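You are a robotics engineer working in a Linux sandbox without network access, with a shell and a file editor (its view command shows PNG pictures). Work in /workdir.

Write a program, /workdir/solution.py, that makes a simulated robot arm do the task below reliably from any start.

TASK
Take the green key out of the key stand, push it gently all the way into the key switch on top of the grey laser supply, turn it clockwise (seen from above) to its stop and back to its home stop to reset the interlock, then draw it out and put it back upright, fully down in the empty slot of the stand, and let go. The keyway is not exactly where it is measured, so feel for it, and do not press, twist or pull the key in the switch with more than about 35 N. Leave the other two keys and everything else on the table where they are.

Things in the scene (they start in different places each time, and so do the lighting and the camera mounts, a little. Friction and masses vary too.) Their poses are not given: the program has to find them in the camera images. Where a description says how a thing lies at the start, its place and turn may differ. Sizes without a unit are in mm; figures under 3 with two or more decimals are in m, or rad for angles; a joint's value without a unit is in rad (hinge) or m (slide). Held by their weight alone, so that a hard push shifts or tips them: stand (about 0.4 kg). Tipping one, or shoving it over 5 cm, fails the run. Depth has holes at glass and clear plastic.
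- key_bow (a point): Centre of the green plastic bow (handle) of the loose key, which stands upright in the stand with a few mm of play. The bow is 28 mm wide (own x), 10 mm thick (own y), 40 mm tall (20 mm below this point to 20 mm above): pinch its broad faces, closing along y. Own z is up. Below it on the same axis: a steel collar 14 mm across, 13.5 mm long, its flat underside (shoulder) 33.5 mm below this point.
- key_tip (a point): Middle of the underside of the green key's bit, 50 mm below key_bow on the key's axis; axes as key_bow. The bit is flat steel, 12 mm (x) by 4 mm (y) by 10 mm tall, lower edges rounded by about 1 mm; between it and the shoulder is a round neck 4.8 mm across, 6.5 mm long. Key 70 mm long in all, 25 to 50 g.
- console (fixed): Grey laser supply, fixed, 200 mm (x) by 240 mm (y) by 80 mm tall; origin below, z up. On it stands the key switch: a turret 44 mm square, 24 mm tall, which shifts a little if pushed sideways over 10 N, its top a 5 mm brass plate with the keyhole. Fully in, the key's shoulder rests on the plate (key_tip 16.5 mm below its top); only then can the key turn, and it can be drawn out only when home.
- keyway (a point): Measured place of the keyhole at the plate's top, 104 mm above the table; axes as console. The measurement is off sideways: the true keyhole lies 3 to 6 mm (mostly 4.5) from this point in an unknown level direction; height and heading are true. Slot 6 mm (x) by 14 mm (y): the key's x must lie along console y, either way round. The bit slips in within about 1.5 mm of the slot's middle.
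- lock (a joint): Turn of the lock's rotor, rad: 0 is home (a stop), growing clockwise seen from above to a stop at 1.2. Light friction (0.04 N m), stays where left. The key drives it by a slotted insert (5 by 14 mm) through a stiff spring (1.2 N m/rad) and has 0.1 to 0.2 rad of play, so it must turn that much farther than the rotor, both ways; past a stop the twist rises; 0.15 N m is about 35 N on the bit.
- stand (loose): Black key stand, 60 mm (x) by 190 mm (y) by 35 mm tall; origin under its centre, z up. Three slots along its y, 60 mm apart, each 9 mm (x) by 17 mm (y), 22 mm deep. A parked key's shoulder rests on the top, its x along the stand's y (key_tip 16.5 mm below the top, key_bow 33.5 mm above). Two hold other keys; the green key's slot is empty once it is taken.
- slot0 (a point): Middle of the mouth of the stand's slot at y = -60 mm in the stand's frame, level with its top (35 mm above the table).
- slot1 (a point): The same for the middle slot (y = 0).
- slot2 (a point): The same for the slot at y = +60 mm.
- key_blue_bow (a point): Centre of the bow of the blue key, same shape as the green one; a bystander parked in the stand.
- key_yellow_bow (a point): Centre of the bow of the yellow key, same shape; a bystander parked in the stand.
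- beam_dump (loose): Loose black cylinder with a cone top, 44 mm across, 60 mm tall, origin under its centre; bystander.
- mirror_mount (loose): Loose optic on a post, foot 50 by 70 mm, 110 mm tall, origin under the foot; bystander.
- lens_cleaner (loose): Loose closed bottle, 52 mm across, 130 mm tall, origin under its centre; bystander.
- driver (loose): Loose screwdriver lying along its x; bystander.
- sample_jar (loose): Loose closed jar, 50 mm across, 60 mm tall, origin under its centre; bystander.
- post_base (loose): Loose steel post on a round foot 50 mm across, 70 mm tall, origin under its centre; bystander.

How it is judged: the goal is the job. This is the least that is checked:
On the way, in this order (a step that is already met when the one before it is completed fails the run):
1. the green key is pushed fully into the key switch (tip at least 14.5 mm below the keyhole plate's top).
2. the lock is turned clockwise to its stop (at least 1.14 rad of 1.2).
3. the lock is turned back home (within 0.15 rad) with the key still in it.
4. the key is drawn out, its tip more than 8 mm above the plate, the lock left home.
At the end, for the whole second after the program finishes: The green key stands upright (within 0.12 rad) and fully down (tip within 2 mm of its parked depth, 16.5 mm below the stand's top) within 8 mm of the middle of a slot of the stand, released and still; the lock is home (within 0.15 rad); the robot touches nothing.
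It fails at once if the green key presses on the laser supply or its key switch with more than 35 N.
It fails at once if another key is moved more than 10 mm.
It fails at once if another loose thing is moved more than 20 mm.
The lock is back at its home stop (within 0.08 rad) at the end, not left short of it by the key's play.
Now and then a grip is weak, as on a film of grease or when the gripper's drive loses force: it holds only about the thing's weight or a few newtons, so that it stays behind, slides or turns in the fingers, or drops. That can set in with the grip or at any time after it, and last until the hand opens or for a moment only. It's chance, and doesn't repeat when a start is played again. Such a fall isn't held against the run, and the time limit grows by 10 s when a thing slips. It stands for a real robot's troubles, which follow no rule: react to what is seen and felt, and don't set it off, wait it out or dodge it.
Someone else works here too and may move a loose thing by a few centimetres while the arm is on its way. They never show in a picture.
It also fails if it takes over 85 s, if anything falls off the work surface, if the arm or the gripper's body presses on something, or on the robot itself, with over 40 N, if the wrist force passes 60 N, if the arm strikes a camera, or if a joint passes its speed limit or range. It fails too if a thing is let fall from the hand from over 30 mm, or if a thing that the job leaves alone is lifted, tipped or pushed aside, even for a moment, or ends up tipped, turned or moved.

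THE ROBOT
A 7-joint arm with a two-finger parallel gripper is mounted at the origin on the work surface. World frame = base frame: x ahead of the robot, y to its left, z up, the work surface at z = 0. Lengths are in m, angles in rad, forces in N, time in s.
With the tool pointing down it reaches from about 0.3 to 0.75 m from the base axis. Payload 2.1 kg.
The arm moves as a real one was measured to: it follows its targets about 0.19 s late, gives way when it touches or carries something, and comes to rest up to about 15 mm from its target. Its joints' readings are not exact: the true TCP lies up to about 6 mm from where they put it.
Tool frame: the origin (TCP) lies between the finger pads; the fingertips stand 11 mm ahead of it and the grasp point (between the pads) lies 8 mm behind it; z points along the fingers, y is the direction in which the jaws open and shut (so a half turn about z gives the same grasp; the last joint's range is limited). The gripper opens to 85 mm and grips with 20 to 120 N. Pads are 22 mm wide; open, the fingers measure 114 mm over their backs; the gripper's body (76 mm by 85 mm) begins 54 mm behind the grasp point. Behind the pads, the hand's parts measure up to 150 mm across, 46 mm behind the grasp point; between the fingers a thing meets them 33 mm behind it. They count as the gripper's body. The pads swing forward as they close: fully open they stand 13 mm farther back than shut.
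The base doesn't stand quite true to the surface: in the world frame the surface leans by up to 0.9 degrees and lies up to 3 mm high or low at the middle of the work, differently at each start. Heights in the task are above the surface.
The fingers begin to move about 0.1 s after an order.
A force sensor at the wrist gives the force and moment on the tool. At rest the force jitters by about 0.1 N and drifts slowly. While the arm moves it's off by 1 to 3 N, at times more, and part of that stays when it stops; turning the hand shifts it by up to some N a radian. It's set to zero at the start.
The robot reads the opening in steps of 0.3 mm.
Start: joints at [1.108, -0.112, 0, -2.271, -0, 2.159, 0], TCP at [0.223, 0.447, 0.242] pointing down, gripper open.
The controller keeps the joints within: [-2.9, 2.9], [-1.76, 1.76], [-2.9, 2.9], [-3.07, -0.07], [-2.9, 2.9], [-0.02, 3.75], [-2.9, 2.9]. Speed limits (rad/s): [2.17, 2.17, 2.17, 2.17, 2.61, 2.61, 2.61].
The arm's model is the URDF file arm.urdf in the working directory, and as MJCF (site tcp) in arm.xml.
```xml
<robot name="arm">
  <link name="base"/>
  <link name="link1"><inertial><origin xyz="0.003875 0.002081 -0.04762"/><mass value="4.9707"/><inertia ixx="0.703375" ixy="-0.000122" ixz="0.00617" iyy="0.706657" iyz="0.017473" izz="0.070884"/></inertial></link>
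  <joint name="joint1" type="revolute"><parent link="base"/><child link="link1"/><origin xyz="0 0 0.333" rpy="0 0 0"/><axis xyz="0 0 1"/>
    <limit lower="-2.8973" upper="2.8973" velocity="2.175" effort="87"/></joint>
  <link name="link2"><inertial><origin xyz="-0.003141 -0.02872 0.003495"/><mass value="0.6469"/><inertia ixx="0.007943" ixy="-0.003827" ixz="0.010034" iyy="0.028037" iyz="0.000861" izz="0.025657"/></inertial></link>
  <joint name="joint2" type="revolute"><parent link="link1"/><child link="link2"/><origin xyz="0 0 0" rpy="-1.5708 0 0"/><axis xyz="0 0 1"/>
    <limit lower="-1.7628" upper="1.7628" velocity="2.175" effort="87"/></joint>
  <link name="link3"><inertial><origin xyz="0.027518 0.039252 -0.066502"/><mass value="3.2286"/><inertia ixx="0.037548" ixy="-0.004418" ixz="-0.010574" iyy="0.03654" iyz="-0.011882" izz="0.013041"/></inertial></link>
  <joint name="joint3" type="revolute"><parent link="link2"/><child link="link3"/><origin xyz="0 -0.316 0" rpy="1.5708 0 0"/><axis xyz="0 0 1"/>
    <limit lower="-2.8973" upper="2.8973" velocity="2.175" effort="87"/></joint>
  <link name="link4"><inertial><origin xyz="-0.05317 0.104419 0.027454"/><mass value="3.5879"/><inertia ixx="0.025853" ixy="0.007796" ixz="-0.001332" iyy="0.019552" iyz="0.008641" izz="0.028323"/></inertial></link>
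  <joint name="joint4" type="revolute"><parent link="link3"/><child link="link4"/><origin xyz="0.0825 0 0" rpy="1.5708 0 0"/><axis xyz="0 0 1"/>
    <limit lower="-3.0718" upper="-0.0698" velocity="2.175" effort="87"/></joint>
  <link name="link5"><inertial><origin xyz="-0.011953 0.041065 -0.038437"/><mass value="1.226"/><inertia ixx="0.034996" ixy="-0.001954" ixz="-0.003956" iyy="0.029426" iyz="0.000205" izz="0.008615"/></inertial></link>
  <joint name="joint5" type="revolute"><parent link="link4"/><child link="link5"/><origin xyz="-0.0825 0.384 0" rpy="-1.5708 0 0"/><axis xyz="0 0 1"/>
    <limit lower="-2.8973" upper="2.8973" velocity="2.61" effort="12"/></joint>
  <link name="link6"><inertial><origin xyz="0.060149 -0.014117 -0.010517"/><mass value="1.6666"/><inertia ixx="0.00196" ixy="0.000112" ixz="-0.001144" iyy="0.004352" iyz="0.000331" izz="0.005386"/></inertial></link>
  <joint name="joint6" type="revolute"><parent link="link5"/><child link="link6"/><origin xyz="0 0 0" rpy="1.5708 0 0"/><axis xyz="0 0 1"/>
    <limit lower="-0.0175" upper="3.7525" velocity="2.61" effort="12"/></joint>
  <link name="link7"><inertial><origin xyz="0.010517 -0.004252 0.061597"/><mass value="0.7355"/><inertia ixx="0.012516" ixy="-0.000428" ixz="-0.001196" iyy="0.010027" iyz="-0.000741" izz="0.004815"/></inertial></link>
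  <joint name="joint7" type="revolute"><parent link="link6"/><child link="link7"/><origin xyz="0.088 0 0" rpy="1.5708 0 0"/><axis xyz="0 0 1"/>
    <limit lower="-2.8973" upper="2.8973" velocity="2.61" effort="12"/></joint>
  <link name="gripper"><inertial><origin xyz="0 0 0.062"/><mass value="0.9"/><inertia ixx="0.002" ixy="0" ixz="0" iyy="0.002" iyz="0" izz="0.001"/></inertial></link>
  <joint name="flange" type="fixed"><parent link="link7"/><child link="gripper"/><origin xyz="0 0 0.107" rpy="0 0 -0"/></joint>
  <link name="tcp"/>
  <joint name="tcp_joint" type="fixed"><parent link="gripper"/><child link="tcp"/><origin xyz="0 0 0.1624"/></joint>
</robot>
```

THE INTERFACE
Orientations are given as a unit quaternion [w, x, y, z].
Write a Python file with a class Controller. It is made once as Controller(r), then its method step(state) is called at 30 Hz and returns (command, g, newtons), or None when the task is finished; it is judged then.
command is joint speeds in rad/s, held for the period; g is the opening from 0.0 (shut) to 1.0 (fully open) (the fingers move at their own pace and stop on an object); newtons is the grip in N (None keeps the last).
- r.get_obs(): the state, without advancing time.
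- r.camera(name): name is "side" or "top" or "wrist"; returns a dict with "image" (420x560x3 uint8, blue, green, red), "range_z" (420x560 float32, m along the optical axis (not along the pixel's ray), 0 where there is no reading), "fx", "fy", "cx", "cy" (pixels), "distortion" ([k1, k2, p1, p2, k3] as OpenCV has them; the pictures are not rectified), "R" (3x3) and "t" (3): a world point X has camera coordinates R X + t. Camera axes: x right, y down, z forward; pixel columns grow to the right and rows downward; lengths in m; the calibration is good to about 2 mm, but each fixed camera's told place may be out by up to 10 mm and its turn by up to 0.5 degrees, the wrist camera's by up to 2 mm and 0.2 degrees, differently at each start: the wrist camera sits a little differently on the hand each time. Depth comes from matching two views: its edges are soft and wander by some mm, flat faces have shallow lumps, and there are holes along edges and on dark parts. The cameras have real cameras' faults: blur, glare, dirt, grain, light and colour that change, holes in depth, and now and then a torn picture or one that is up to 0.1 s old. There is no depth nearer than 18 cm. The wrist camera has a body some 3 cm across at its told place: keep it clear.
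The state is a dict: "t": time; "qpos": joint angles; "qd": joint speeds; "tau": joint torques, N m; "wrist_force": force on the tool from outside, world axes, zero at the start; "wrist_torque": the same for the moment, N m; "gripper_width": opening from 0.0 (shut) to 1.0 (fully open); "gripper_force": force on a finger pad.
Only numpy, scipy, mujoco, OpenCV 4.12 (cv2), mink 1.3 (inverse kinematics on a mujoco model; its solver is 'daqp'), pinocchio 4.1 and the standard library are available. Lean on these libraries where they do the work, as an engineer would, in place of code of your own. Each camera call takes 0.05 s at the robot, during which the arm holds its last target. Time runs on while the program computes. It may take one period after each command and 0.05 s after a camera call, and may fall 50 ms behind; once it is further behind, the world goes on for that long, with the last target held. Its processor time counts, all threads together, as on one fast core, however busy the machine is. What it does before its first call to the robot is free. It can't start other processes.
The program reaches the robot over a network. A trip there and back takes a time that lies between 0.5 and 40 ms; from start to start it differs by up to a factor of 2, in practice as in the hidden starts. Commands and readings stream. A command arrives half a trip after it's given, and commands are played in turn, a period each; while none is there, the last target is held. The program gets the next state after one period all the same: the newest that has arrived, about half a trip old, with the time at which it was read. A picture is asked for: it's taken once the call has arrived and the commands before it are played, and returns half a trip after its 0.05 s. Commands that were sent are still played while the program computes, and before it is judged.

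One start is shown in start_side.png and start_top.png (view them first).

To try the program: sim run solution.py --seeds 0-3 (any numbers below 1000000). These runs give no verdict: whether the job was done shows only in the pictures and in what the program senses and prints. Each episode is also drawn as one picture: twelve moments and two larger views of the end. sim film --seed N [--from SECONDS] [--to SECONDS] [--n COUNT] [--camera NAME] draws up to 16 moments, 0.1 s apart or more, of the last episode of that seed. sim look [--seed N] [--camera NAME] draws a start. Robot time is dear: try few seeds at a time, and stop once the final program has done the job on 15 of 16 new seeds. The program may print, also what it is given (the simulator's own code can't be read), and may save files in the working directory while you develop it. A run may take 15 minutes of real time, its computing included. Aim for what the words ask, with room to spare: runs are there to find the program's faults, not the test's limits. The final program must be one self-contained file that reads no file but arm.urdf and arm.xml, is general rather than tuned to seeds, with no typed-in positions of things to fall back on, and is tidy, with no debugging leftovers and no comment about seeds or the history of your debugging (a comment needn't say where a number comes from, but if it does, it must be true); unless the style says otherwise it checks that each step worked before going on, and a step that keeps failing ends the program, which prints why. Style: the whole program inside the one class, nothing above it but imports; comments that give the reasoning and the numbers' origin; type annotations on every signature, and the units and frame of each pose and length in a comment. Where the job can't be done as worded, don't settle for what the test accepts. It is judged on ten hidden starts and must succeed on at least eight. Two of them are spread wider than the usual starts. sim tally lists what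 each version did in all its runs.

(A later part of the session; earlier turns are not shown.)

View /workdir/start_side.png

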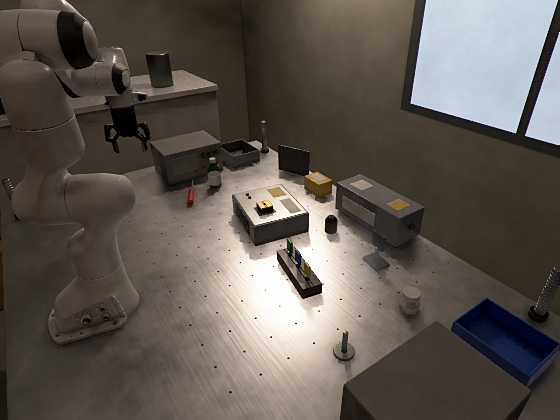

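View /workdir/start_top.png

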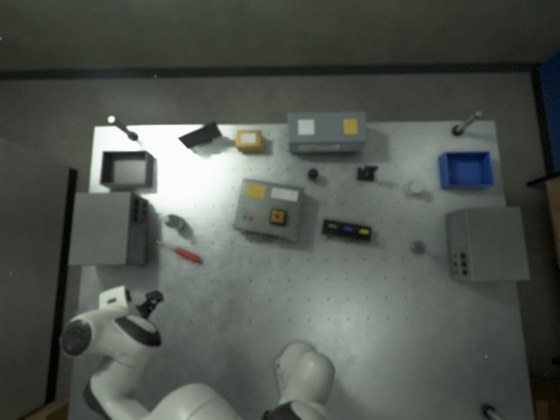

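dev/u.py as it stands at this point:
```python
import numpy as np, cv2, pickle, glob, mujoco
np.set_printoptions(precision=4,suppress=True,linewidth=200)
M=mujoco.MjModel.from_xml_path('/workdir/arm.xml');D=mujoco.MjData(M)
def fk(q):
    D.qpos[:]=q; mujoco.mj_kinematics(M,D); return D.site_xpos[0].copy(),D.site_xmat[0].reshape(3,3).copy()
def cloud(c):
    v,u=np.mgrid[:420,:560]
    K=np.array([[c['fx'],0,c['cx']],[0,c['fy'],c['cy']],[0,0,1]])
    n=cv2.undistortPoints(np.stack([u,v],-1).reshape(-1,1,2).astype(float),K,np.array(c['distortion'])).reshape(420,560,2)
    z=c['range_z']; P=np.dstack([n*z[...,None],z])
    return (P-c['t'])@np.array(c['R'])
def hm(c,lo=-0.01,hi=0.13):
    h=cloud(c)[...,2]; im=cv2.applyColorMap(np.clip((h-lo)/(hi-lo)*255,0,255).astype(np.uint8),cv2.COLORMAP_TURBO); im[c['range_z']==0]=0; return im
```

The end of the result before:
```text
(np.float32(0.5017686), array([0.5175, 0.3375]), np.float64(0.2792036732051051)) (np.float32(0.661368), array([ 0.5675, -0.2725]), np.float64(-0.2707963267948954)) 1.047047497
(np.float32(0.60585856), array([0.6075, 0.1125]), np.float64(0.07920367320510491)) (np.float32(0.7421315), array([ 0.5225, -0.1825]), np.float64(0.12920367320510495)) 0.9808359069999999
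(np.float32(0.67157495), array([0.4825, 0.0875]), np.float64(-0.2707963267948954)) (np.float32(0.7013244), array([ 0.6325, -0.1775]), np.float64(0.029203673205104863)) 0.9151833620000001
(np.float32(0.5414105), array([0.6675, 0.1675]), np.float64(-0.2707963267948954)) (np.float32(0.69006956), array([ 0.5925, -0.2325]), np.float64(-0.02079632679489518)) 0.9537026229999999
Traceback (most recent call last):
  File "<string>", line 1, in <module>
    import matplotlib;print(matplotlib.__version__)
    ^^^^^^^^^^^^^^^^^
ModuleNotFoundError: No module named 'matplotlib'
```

```bash
cd /workdir; sim run dev/p1.py --seeds 0-3; cat > dev/a1.py <<'E'
from u import *
rows=[];r2=[]
for f in sorted(glob.glob('data/p1_*')):
    log,pics=pickle.load(open(f,'rb'));P={t:c for t,c,s in pics}
    rows.append(np.hstack([P[t]['image'] for t in('c24','c15','s20','s12')]))
    r2.append(np.hstack([hm(P[t]) for t in('c24','c18','s20','s12')]))
cv2.imwrite('pics/m.png',np.vstack(rows));cv2.imwrite('pics/m2.png',np.vstack(r2))
E
python dev/a1.py
```

View /workdir/pics/m.png

View /workdir/pics/m2.png

```text
seed 0: ran (26.28 s, 0.42 s of it while the program computed)
  peaks (forces smoothed over 0.04 s; joint_speed as a share of its limit): {'wrist_N': 1.78, 'joint_speed': 0.42}
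  printed:
    (np.float32(0.5414105), array([0.6675, 0.1675]), np.float64(-0.2707963267948954)) (np.float32(0.69006956), array([ 0.5925, -0.2325]), np.float64(-0.02079632679489518))
seed 1: ran (26.27 s, 0.41 s of it while the program computed)
  peaks (forces smoothed over 0.04 s; joint_speed as a share of its limit): {'wrist_N': 2.7, 'joint_speed': 0.61}
  printed:
    (np.float32(0.5017686), array([0.5175, 0.3375]), np.float64(0.2792036732051051)) (np.float32(0.661368), array([ 0.5675, -0.2725]), np.float64(-0.2707963267948954))
seed 2: ran (26.27 s, 0.42 s of it while the program computed)
  peaks (forces smoothed over 0.04 s; joint_speed as a share of its limit): {'wrist_N': 1.27, 'joint_speed': 0.46}
  printed:
    (np.float32(0.67157495), array([0.4825, 0.0875]), np.float64(-0.2707963267948954)) (np.float32(0.7013244), array([ 0.6325, -0.1775]), np.float64(0.029203673205104863))
seed 3: ran (26.27 s, 0.41 s of it while the program computed)
  peaks (forces smoothed over 0.04 s; joint_speed as a share of its limit): {'wrist_N': 1.4, 'joint_speed': 0.58}
  printed:
    (np.float32(0.60585856), array([0.6075, 0.1125]), np.float64(0.07920367320510491)) (np.float32(0.7421315), array([ 0.5225, -0.1825]), np.float64(0.12920367320510495))
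seed 0 drawn, picture: /workdir/pics/film_8_0.png
seed 1 drawn, picture: /workdir/pics/film_8_1.png
seed 2 drawn, picture: /workdir/pics/film_8_2.png
seed 3 drawn, picture: /workdir/pics/film_8_3.png
4 run
```

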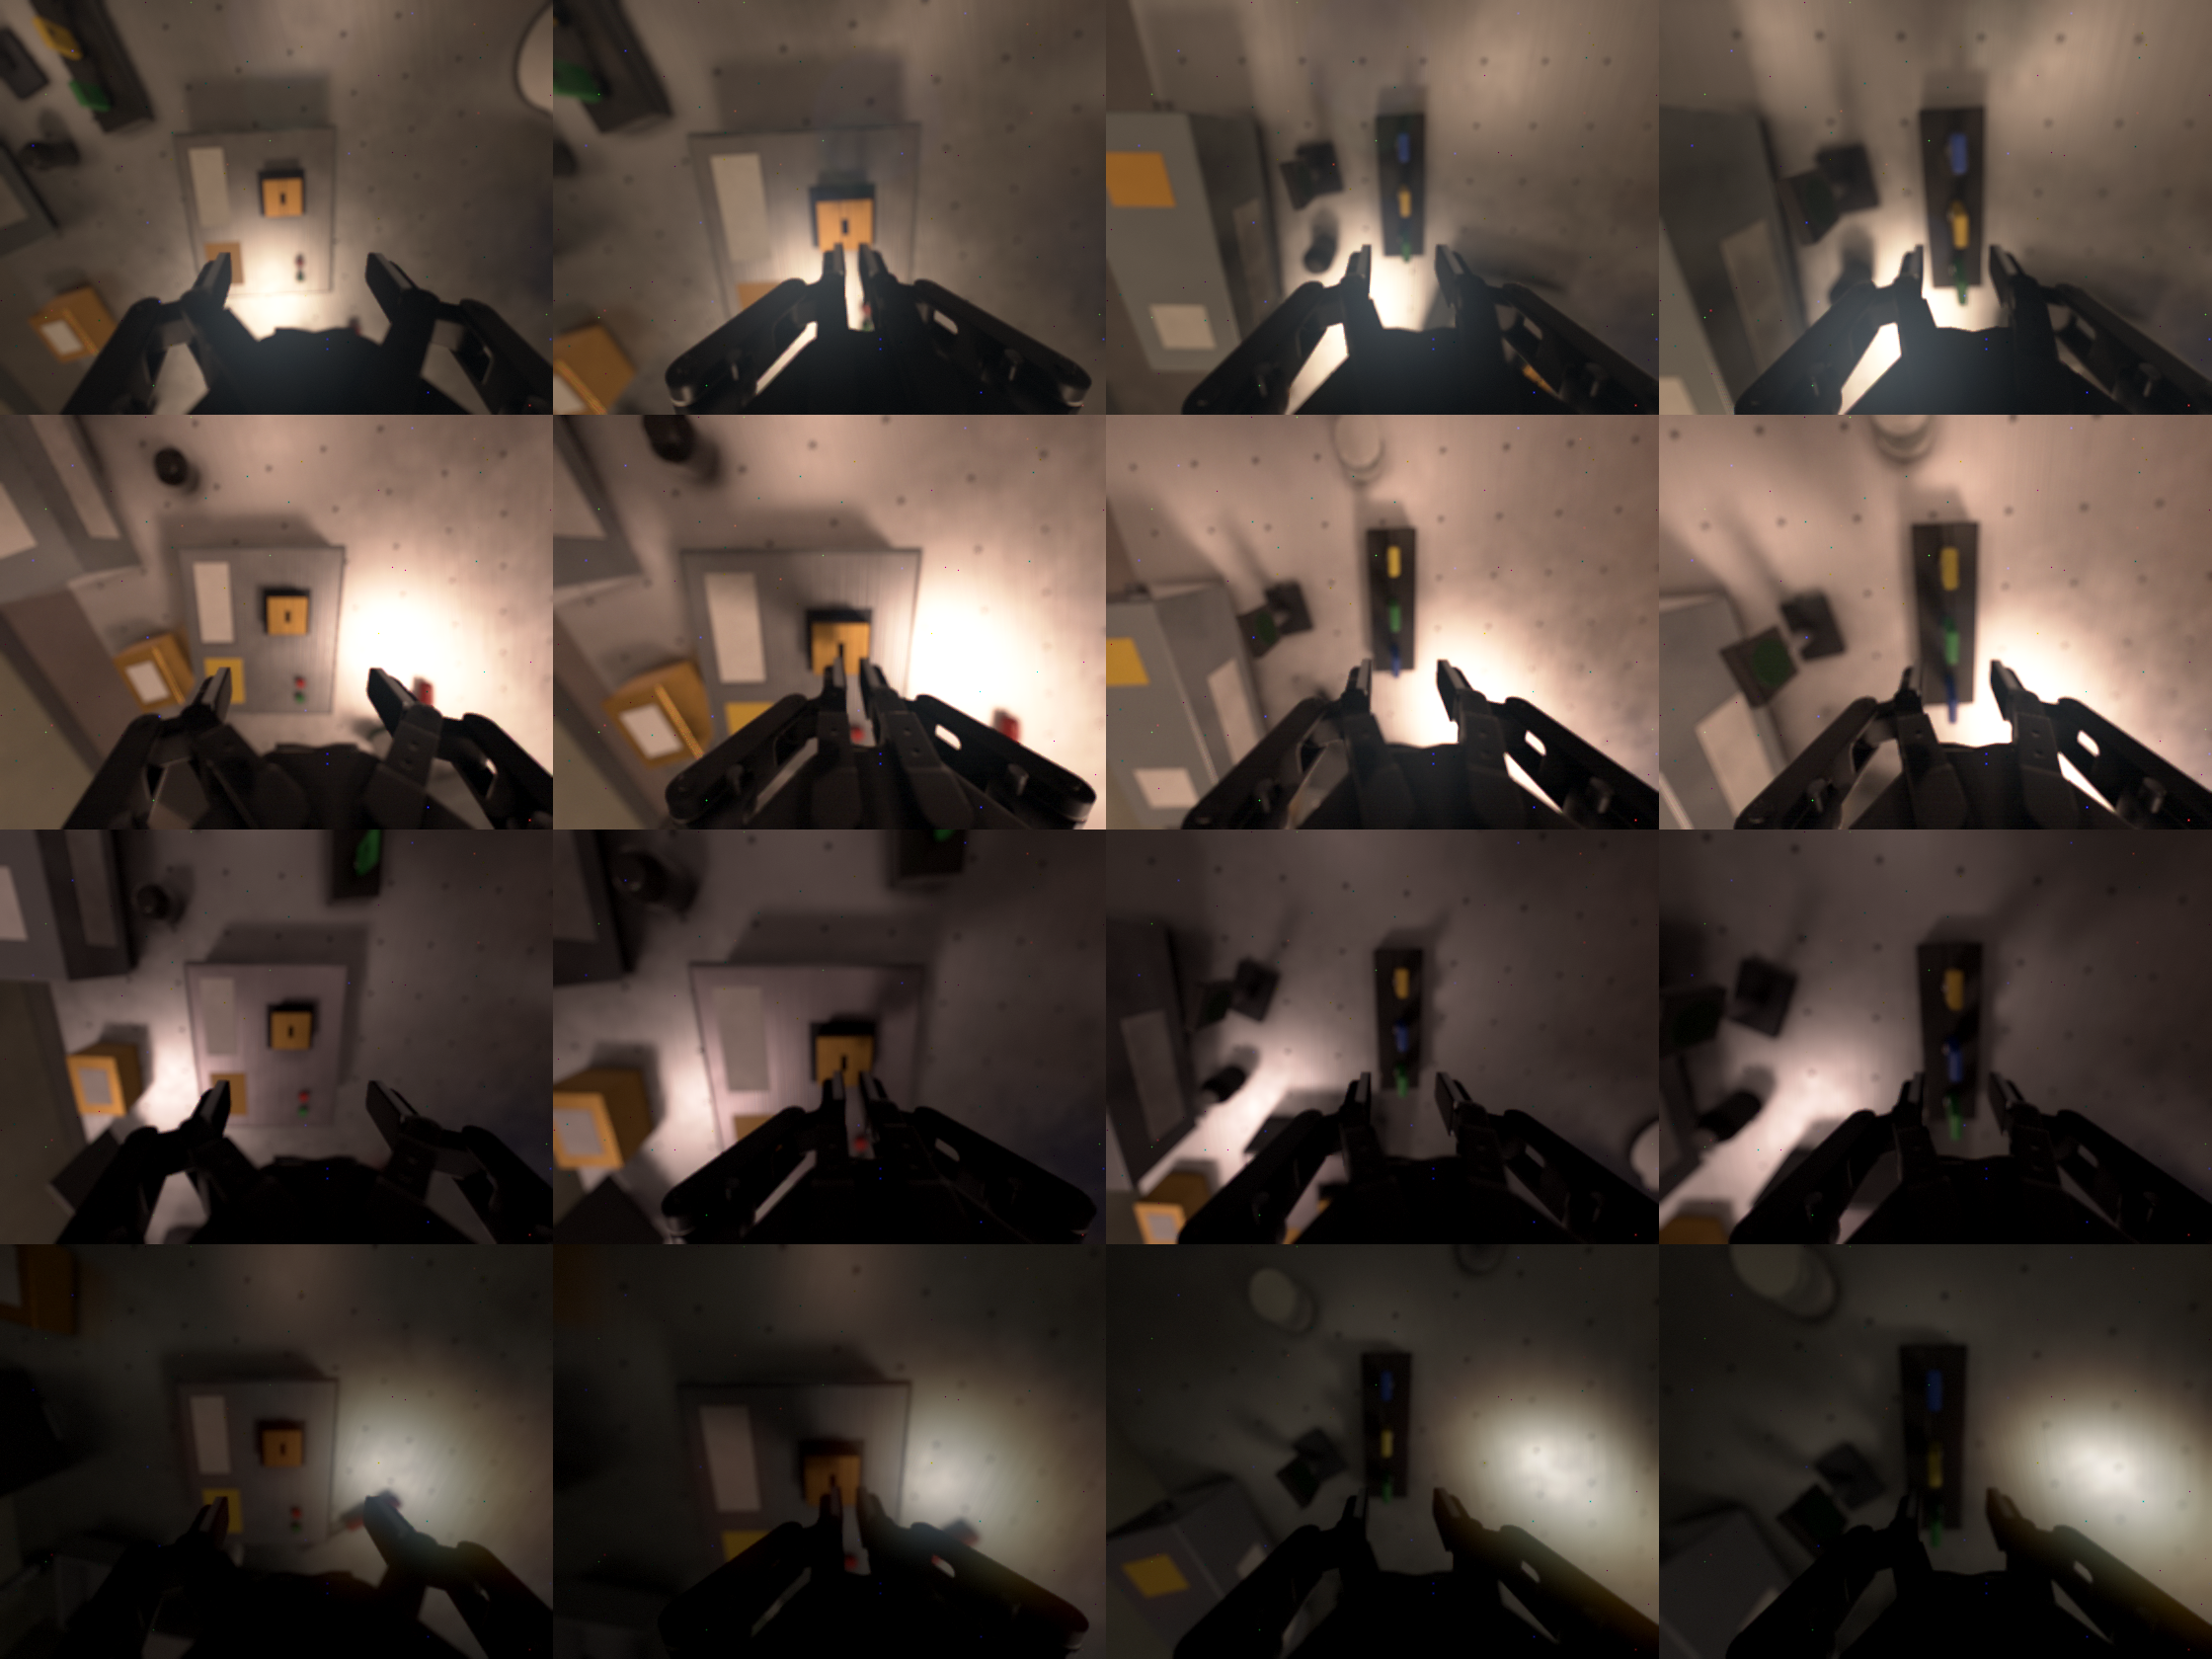

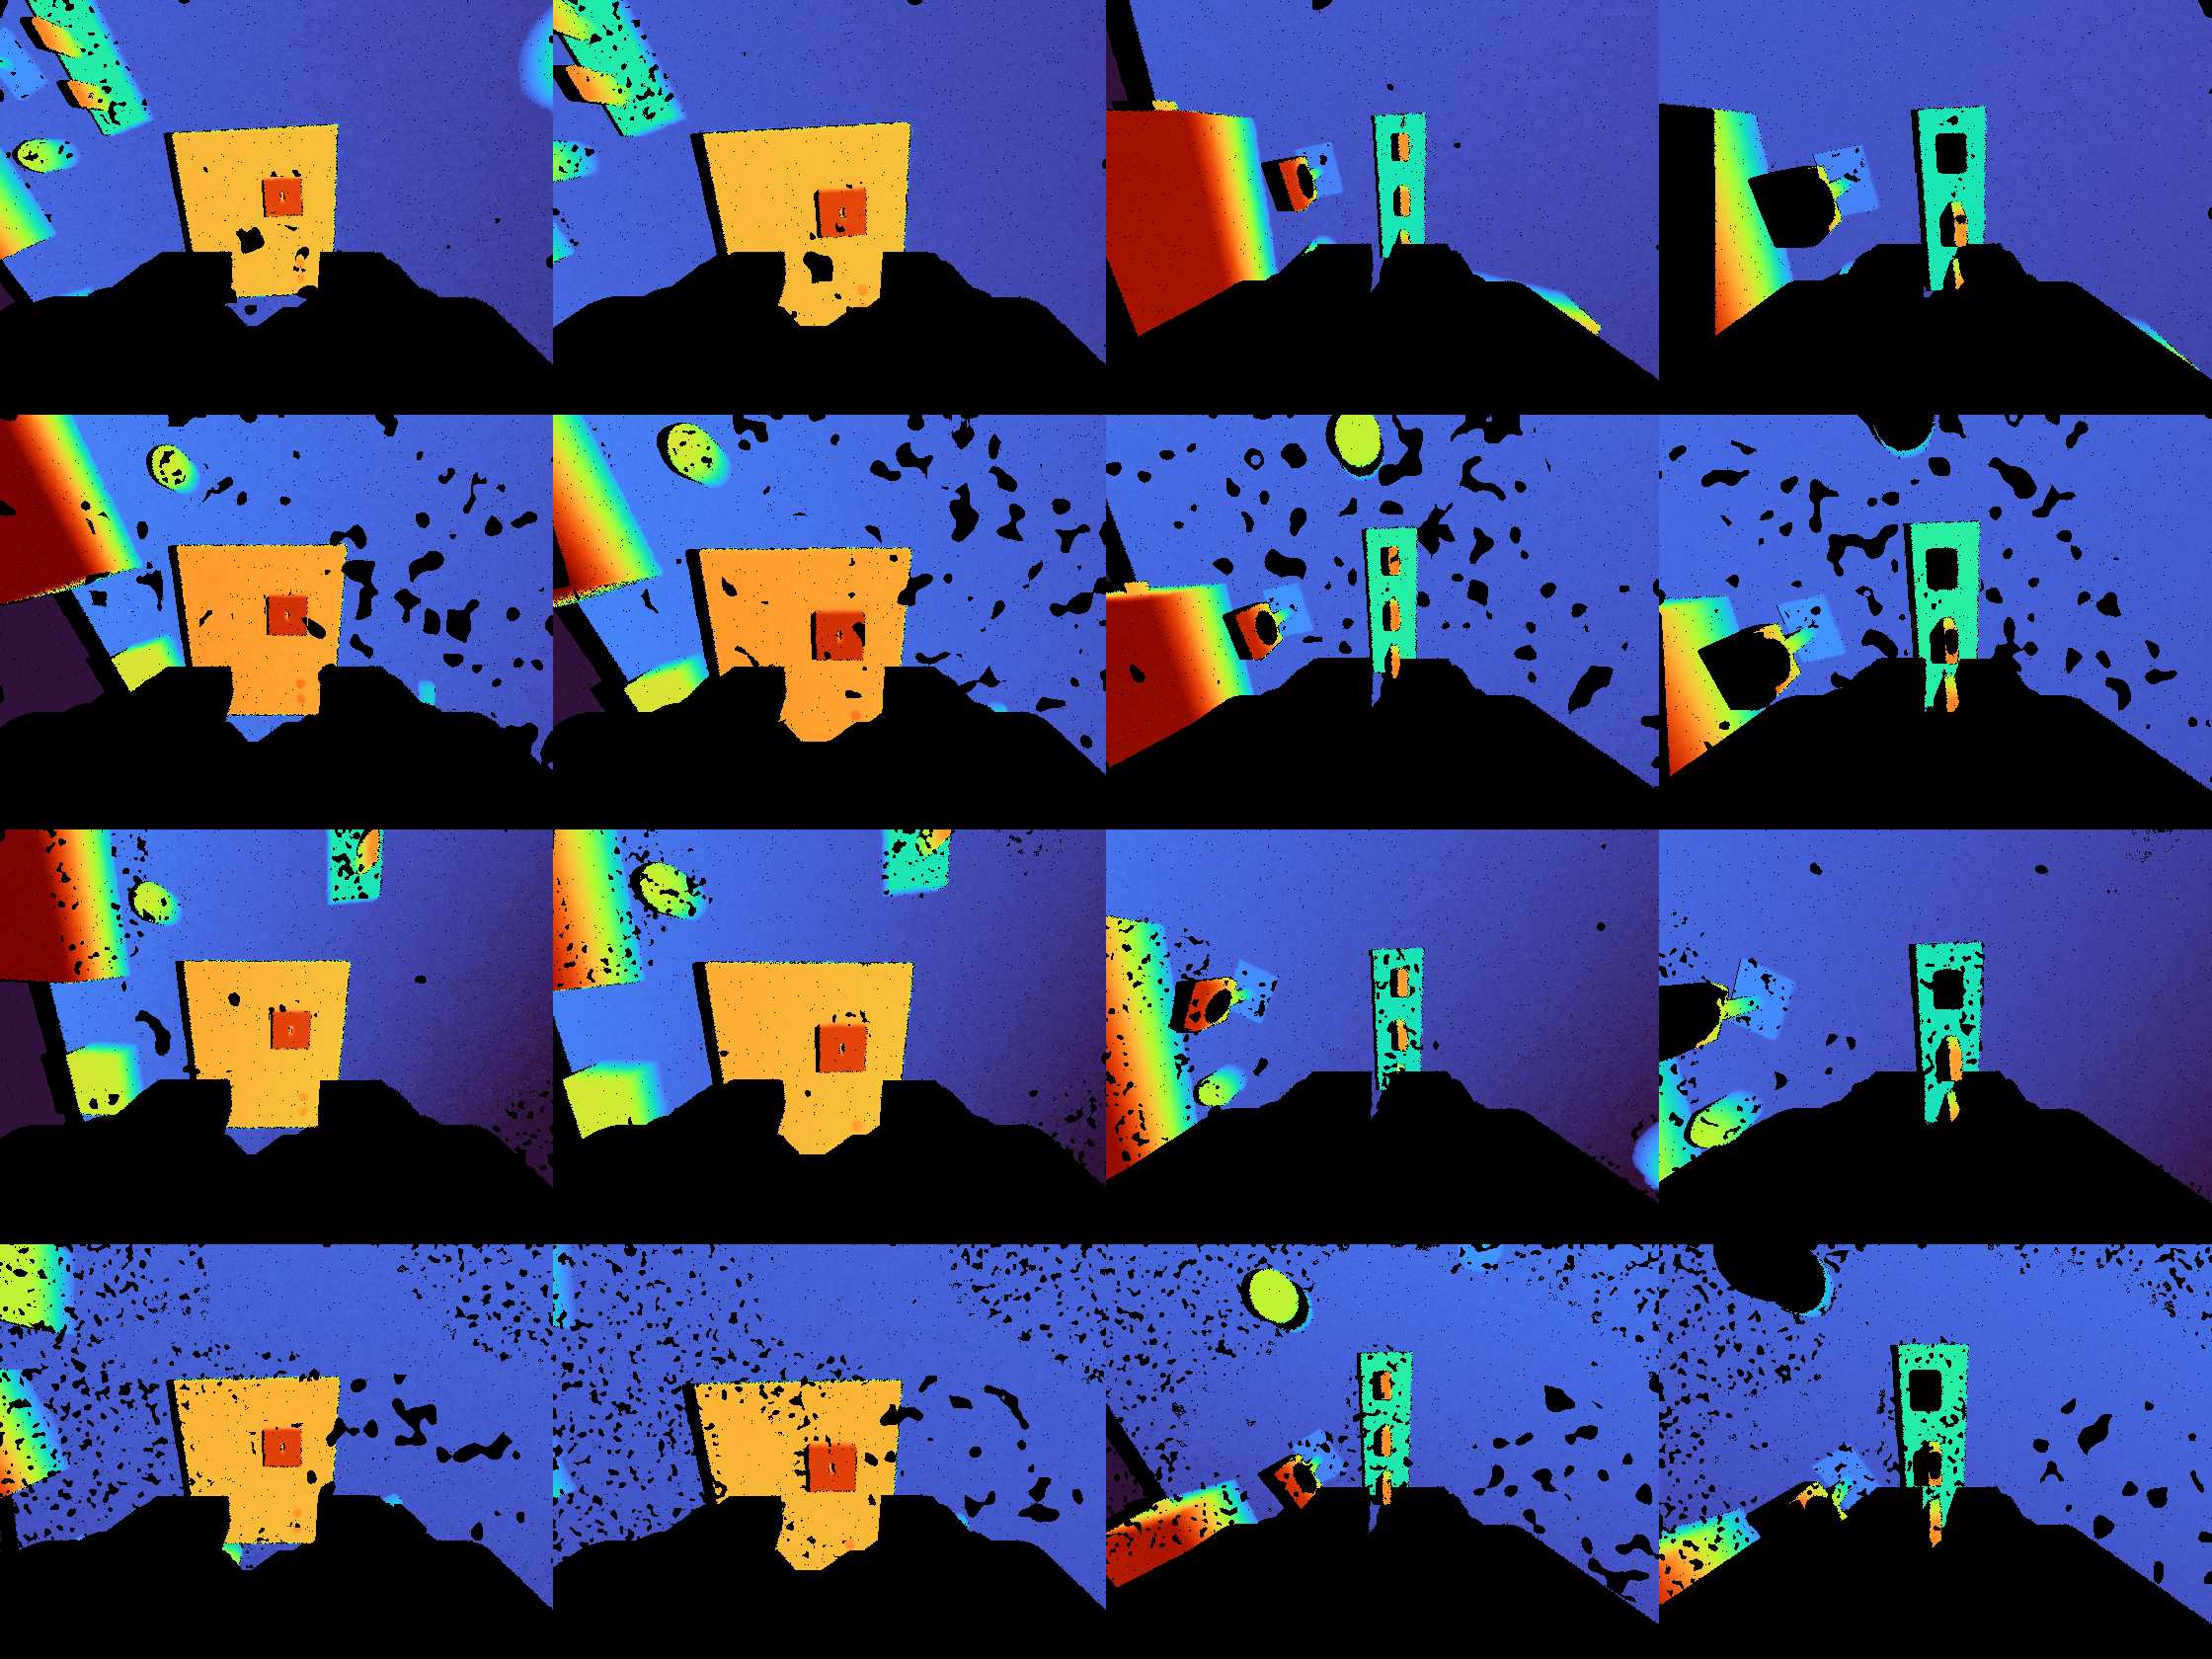

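```bash
cd /workdir; cat >> dev/u.py <<'E'
def plot(t,panels,fn='pics/m.png',W=1800,H=230,marks=()):
    cols=[(0,0,220),(0,160,0),(220,0,0),(0,160,200),(200,0,200),(160,160,0),(0,0,0)];out=[]
    X=lambda t_:(60+(t_-t[0])/(t[-1]-t[0])*(W-70))
    for name,Y,*lim in panels:
        Y=np.array(Y,float).reshape(len(t),-1);im=np.full((H,W,3),255,np.uint8)
        lo,hi=lim if lim else (Y.min(),Y.max()+1e-9)
        f=lambda y:H-12-(np.clip(y,lo,hi)-lo)/(hi-lo)*(H-26)
        for y in np.linspace(lo,hi,7):
            cv2.line(im,(60,int(f(y))),(W,int(f(y))),(225,)*3);cv2.putText(im,f'{y:.4g}',(0,int(f(y))+4),0,.4,(0,0,0))
        st=1 if t[-1]-t[0]<45 else 2
        for x in np.arange(np.ceil(t[0]),t[-1],st):
            cv2.line(im,(int(X(x)),0),(int(X(x)),H),(225,)*3);cv2.putText(im,f'{x:.0f}',(int(X(x)),H-1),0,.4,(0,0,0))
        for k in range(Y.shape[1]): cv2.polylines(im,[np.c_[X(t),f(Y[:,k])].astype(np.int32)],False,cols[k],1,cv2.LINE_AA)
        cv2.putText(im,name,(70,12),0,.5,(0,0,0));out.append(im)
    cv2.imwrite(fn,np.vstack(out))
E
cat > dev/a2.py <<'E'
from u import *
from scipy.spatial.transform import Rotation as Ro
fs=sorted(glob.glob('data/p1_*'))
log,pics=pickle.load(open(fs[0],'rb'))
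t=np.array([l[0]['t'] for l in log]);q=np.array([l[0]['qpos'] for l in log]);qc=np.array([l[1] for l in log])
p=np.array([fk(x)[0] for x in q]);pc=np.array([l[2] for l in log]);k=[i for i,l in enumerate(log) if l[4]][0]
plot(t,[('q-qc mrad',(q-qc)*1e3,-24,24),('p-pc mm',(p-pc)*1e3,-12,12),('p small',np.c_[p-pc[k],pc-pc[k]]*1e3,-15,15),('F',[l[0]['wrist_force'] for l in log]),('M',[l[0]['wrist_torque'] for l in log]),('g',[l[0]['gripper_width'] for l in log])])
for i in range(k-5,k+330,11):print(round(t[i],2),(q[i]-q[k])*1e3,(qc[i]-q[i])*1e3,log[i][0]['tau'])
rows=[]
for f in fs:
    log,pics=pickle.load(open(f,'rb'));P={t:c for t,c,s in pics}
    z=lambda im,x,y:cv2.resize(im[y-70:y+70,x-45:x+45],None,fx=3,fy=3,interpolation=0)
    rows.append(np.hstack([z(P['c18']['image'],295,215),z(hm(P['c18'],.07,.115),295,215),z(P['c15']['image'],295,245),z(P['s15']['image'],295,205),z(hm(P['s15']),295,205),z(P['s12']['image'],295,225)]))
cv2.imwrite('pics/m2.png',np.vstack(rows))
E
python dev/a2.py
```

View /workdir/pics/m.png

View /workdir/pics/m2.png

```text
5.4 [-0.0058  0.006   0.004  -0.0038 -0.0028 -0.0081  0.0102] [-13.7756  -6.7253  11.6286 -15.3718  -0.005   22.6461 -12.6876] [ -0.8434 -22.7651   0.1579  19.8658   0.3929   2.8764  -0.3268]
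5.87 [-0.      0.0136  0.0114 -0.0086 -0.0095  0.1192  0.0101] [-14.3071  -1.3826  11.6212  -9.5826   0.0017  22.0848 -13.2132] [ -0.8545 -22.702    0.1546  20.0065   0.4157   2.9071  -0.3422]
6.23 [-0.0052  0.0058  0.0071 -0.0092  0.0002  1.5178  0.0058] [-14.3451  -0.9328  11.6255  -9.1029  -0.008   20.6492 -13.2522] [ -0.8997 -22.5529   0.1257  20.2157   0.4152   2.8804  -0.3567]
6.6 [-0.0029 -0.0033  0.0102 -0.0142  0.0007  1.5383  0.0263] [-14.3475  -0.9237  11.6224  -9.0979  -0.0085  20.6286 -13.2727] [ -0.8803 -22.5523   0.1415  20.2002   0.4028   2.8859  -0.3346]
6.97 [ 0.0066  0.0057  0.008  -0.0107  0.0031  1.6937  0.0048] [-14.8779   4.4024  11.6246  -3.3036  -0.0109  20.0104 -13.7722] [ -0.9202 -22.4381   0.1364  20.354    0.401    2.8992  -0.3542]
7.33 [-0.4915  0.0102  0.0105  0.0015  0.0026  3.0722  0.0063] [-14.4228   4.8387  11.6221  -2.8355  -0.0104  18.5924 -13.8167] [ -0.8848 -22.3212   0.1471  20.5696   0.3823   2.8816  -0.3438]
7.7 [-0.4948  0.0089  0.0089 -0.      0.0161  3.0819 -0.0022] [-14.4195   4.8399  11.6237  -2.8339  -0.0238  18.5827 -13.8081] [ -0.8742 -22.3225   0.1335  20.5567   0.3994   2.915   -0.3466]
8.07 [-0.525   0.0256  0.0128 -0.0135  0.0083  3.387  -0.02  ] [-15.418   15.4504  11.6198   8.8155  -0.0161  17.2687 -14.8192] [ -0.9178 -22.1754   0.1221  20.8342   0.376    2.9253  -0.3507]
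8.43 [-1.6648  5.9681  0.0067  4.9656  0.0039  5.4719 -1.0887] [-14.3626  10.3847  11.6259   4.8013  -0.0117  15.0957 -13.8348] [ -0.8711 -22.524    0.1387  20.9835   0.3953   2.8938  -0.3506]
8.8 [-1.6855  7.3003  0.0119  5.934   0.0052  5.4686 -1.1331] [-14.3419   9.0524  11.6207   3.8329  -0.013   15.099  -13.7904] [ -0.8857 -22.4924   0.1514  21.0075   0.3924   2.8913  -0.3549]
9.17 [-1.6925  7.2946  0.0049  5.9514 -0.0001  5.4707 -1.129 ] [-12.2634 -12.2417  11.6277 -19.4141  -0.0077  17.0266 -11.7228] [ -0.7613 -22.7959   0.2306  20.3578   0.3888   2.7717  -0.357 ]
9.53 [-1.69    7.2916  0.6374  5.5106  0.0023  5.4653 -1.1354] [-12.0914 -14.0109  10.9952 -20.8861  -0.0101  17.1727 -11.542 ] [ -0.6576 -23.2942   0.2388  19.4611   0.4088   2.6065  -0.3284]
9.9 [-1.6872  7.3002  0.6517  5.4489 -0.0088  5.4752 -1.1283] [-12.0943 -14.0195  10.9809 -20.8244   0.001   17.1628 -11.5491] [ -0.6582 -23.2945   0.2473  19.4465   0.3789   2.6294  -0.3189]
10.27 [-1.6847  7.2993  0.7288  5.4494  0.0071  5.478  -1.1357] [ -7.9962 -13.3184  10.9038 -20.0696  -0.0148  17.1048  -7.4411] [ -0.4917 -23.2813   0.3156  19.4791   0.4328   2.6188  -0.301 ]
10.63 [-1.6902  7.2993  3.215   5.4413 -0.0018  5.4753 -1.1335] [ -7.6516 -13.2596   8.4176 -19.9979  -0.006   17.1029  -7.1042] [ -0.3762 -23.2238   0.1978  19.4983   0.446    2.6196  -0.2426]
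11.0 [-1.6898  7.2996  3.2155  5.4507  0.0096  5.4742 -1.1358] [ -7.652  -13.2598   8.4171 -20.0073  -0.0174  17.104   -7.1019] [ -0.3592 -23.2426   0.2049  19.4848   0.4558   2.6427  -0.2383]
11.37 [-1.6718  7.2925  3.2862  5.4463  0.0047  5.4693 -1.1293] [ -3.5742 -12.5291   8.3464 -19.2217  -0.0125  17.0512  -3.0127] [ -0.1821 -23.2442   0.3062  19.5199   0.4596   2.6224  -0.219 ]
11.73 [-1.6761  7.2933  5.658   5.4455 -0.0035  5.4655 -1.1324] [ -3.2313 -12.4691   5.9746 -19.1552  -0.0043  17.0502  -2.6709] [ -0.0833 -23.2241   0.1888  19.5677   0.4763   2.6522  -0.1592]
12.1 [-1.6776  7.2978  5.6648  5.449  -0.0009  5.4598 -1.1398] [ -3.2297 -12.4736   5.9678 -19.1587  -0.0069  17.0559  -2.6636] [ -0.0776 -23.2266   0.1891  19.5668   0.4495   2.6369  -0.1665]
12.47 [-1.6741  7.3086  5.8435  5.4521  0.0049  5.4651 -1.1232] [  4.9436 -10.9689   5.7891 -17.5239  -0.0127  16.9282   5.4967] [  0.3032 -23.1966   0.4069  19.5729   0.495    2.64    -0.1136]
12.83 [-1.2741  7.3042 10.4821  5.4549 -0.0072  5.4727 -1.1373] [  5.2192 -10.8352   1.1505 -17.3868  -0.0005  16.9101   6.1865] [  0.4724 -23.1497   0.1462  19.6723   0.5506   2.6615   0.0147]
13.2 [-1.2647  7.3006 10.5057  5.4523 -0.0063  5.4682 -1.129 ] [  5.2098 -10.8315   1.1269 -17.3842  -0.0015  16.9146   6.1781] [  0.4777 -23.1801   0.1715  19.6771   0.5319   2.6433   0.0168]
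13.57 [-1.2717  7.2952 10.4949  5.4478 -0.0073  5.4822 -1.121 ] [-11.1522 -13.7852   1.1376 -20.576   -0.0005  17.1377 -10.1989] [ -0.3503 -23.2037  -0.408   19.5722   0.5298   2.6297  -0.0675]
13.93 [-7.1962  7.2936 10.4893  5.4535  0.0057  5.4655 -1.1326] [ -6.5852 -14.0129   1.1433 -20.829   -0.0134  17.1725 -11.5448] [ -0.7251 -23.2794  -0.6307  19.4517   0.4392   2.6101  -0.2715]
14.3 [-7.4714  7.3036 10.4922  5.4268  0.0005  5.476  -1.1317] [ -6.31   -14.0229   1.1404 -20.8024  -0.0083  17.162  -11.5456] [ -0.8193 -23.2714  -0.656   19.4547   0.4423   2.6369  -0.2524]
14.67 [-7.4685  7.2892 10.5106  5.2877 -0.0079  5.464  -1.1266] [ -6.3129  -8.8752   1.122  -23.4685   0.0001  25.1125 -11.5507] [ -0.8066 -23.0297  -0.6731  19.321    0.4438   2.7095  -0.2651]
15.03 [-7.4649  7.3038 10.5006  1.3425  0.0124  5.7091 -1.1272] [ -6.3165  -8.4619   1.132  -19.7525  -0.0203  25.5246 -11.5501] [ -0.8171 -22.8767  -0.6807  19.4819   0.4422   2.8931  -0.2654]
15.4 [-7.4587  7.2895 10.496   1.2959  0.0043  5.7396 -1.1406] [ -6.3227  -8.4476   1.1366 -19.7059  -0.0122  25.494  -11.5367] [ -0.8165 -22.8669  -0.6825  19.433    0.4519   2.8883  -0.2641]
15.77 [-7.4764  7.3124 10.4902  0.7521  0.0042  6.9462 -1.1202] [ -6.3051   3.7993   1.1424 -25.4476  -0.0123  42.8428 -11.5569] [ -0.8173 -22.2379  -0.6621  19.0575   0.4264   2.902   -0.2542]
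16.13 [-7.4722 14.7038 10.4982 -9.5584 -0.0037 25.562  -1.1291] [ -6.3093  -2.5595   1.1344 -15.6415  -0.0044  25.764  -11.548 ] [ -0.8013 -22.7737  -0.6584  19.4337   0.4386   2.9468  -0.2621]
16.5 [-7.4732 15.3631 10.5013 -9.5592  0.02   26.1779 -1.1247] [ -6.3082  -3.2188   1.1313 -15.6407  -0.0281  25.148  -11.5524] [ -0.8324 -22.6508  -0.6702  19.3537   0.4419   2.8913  -0.2644]
```

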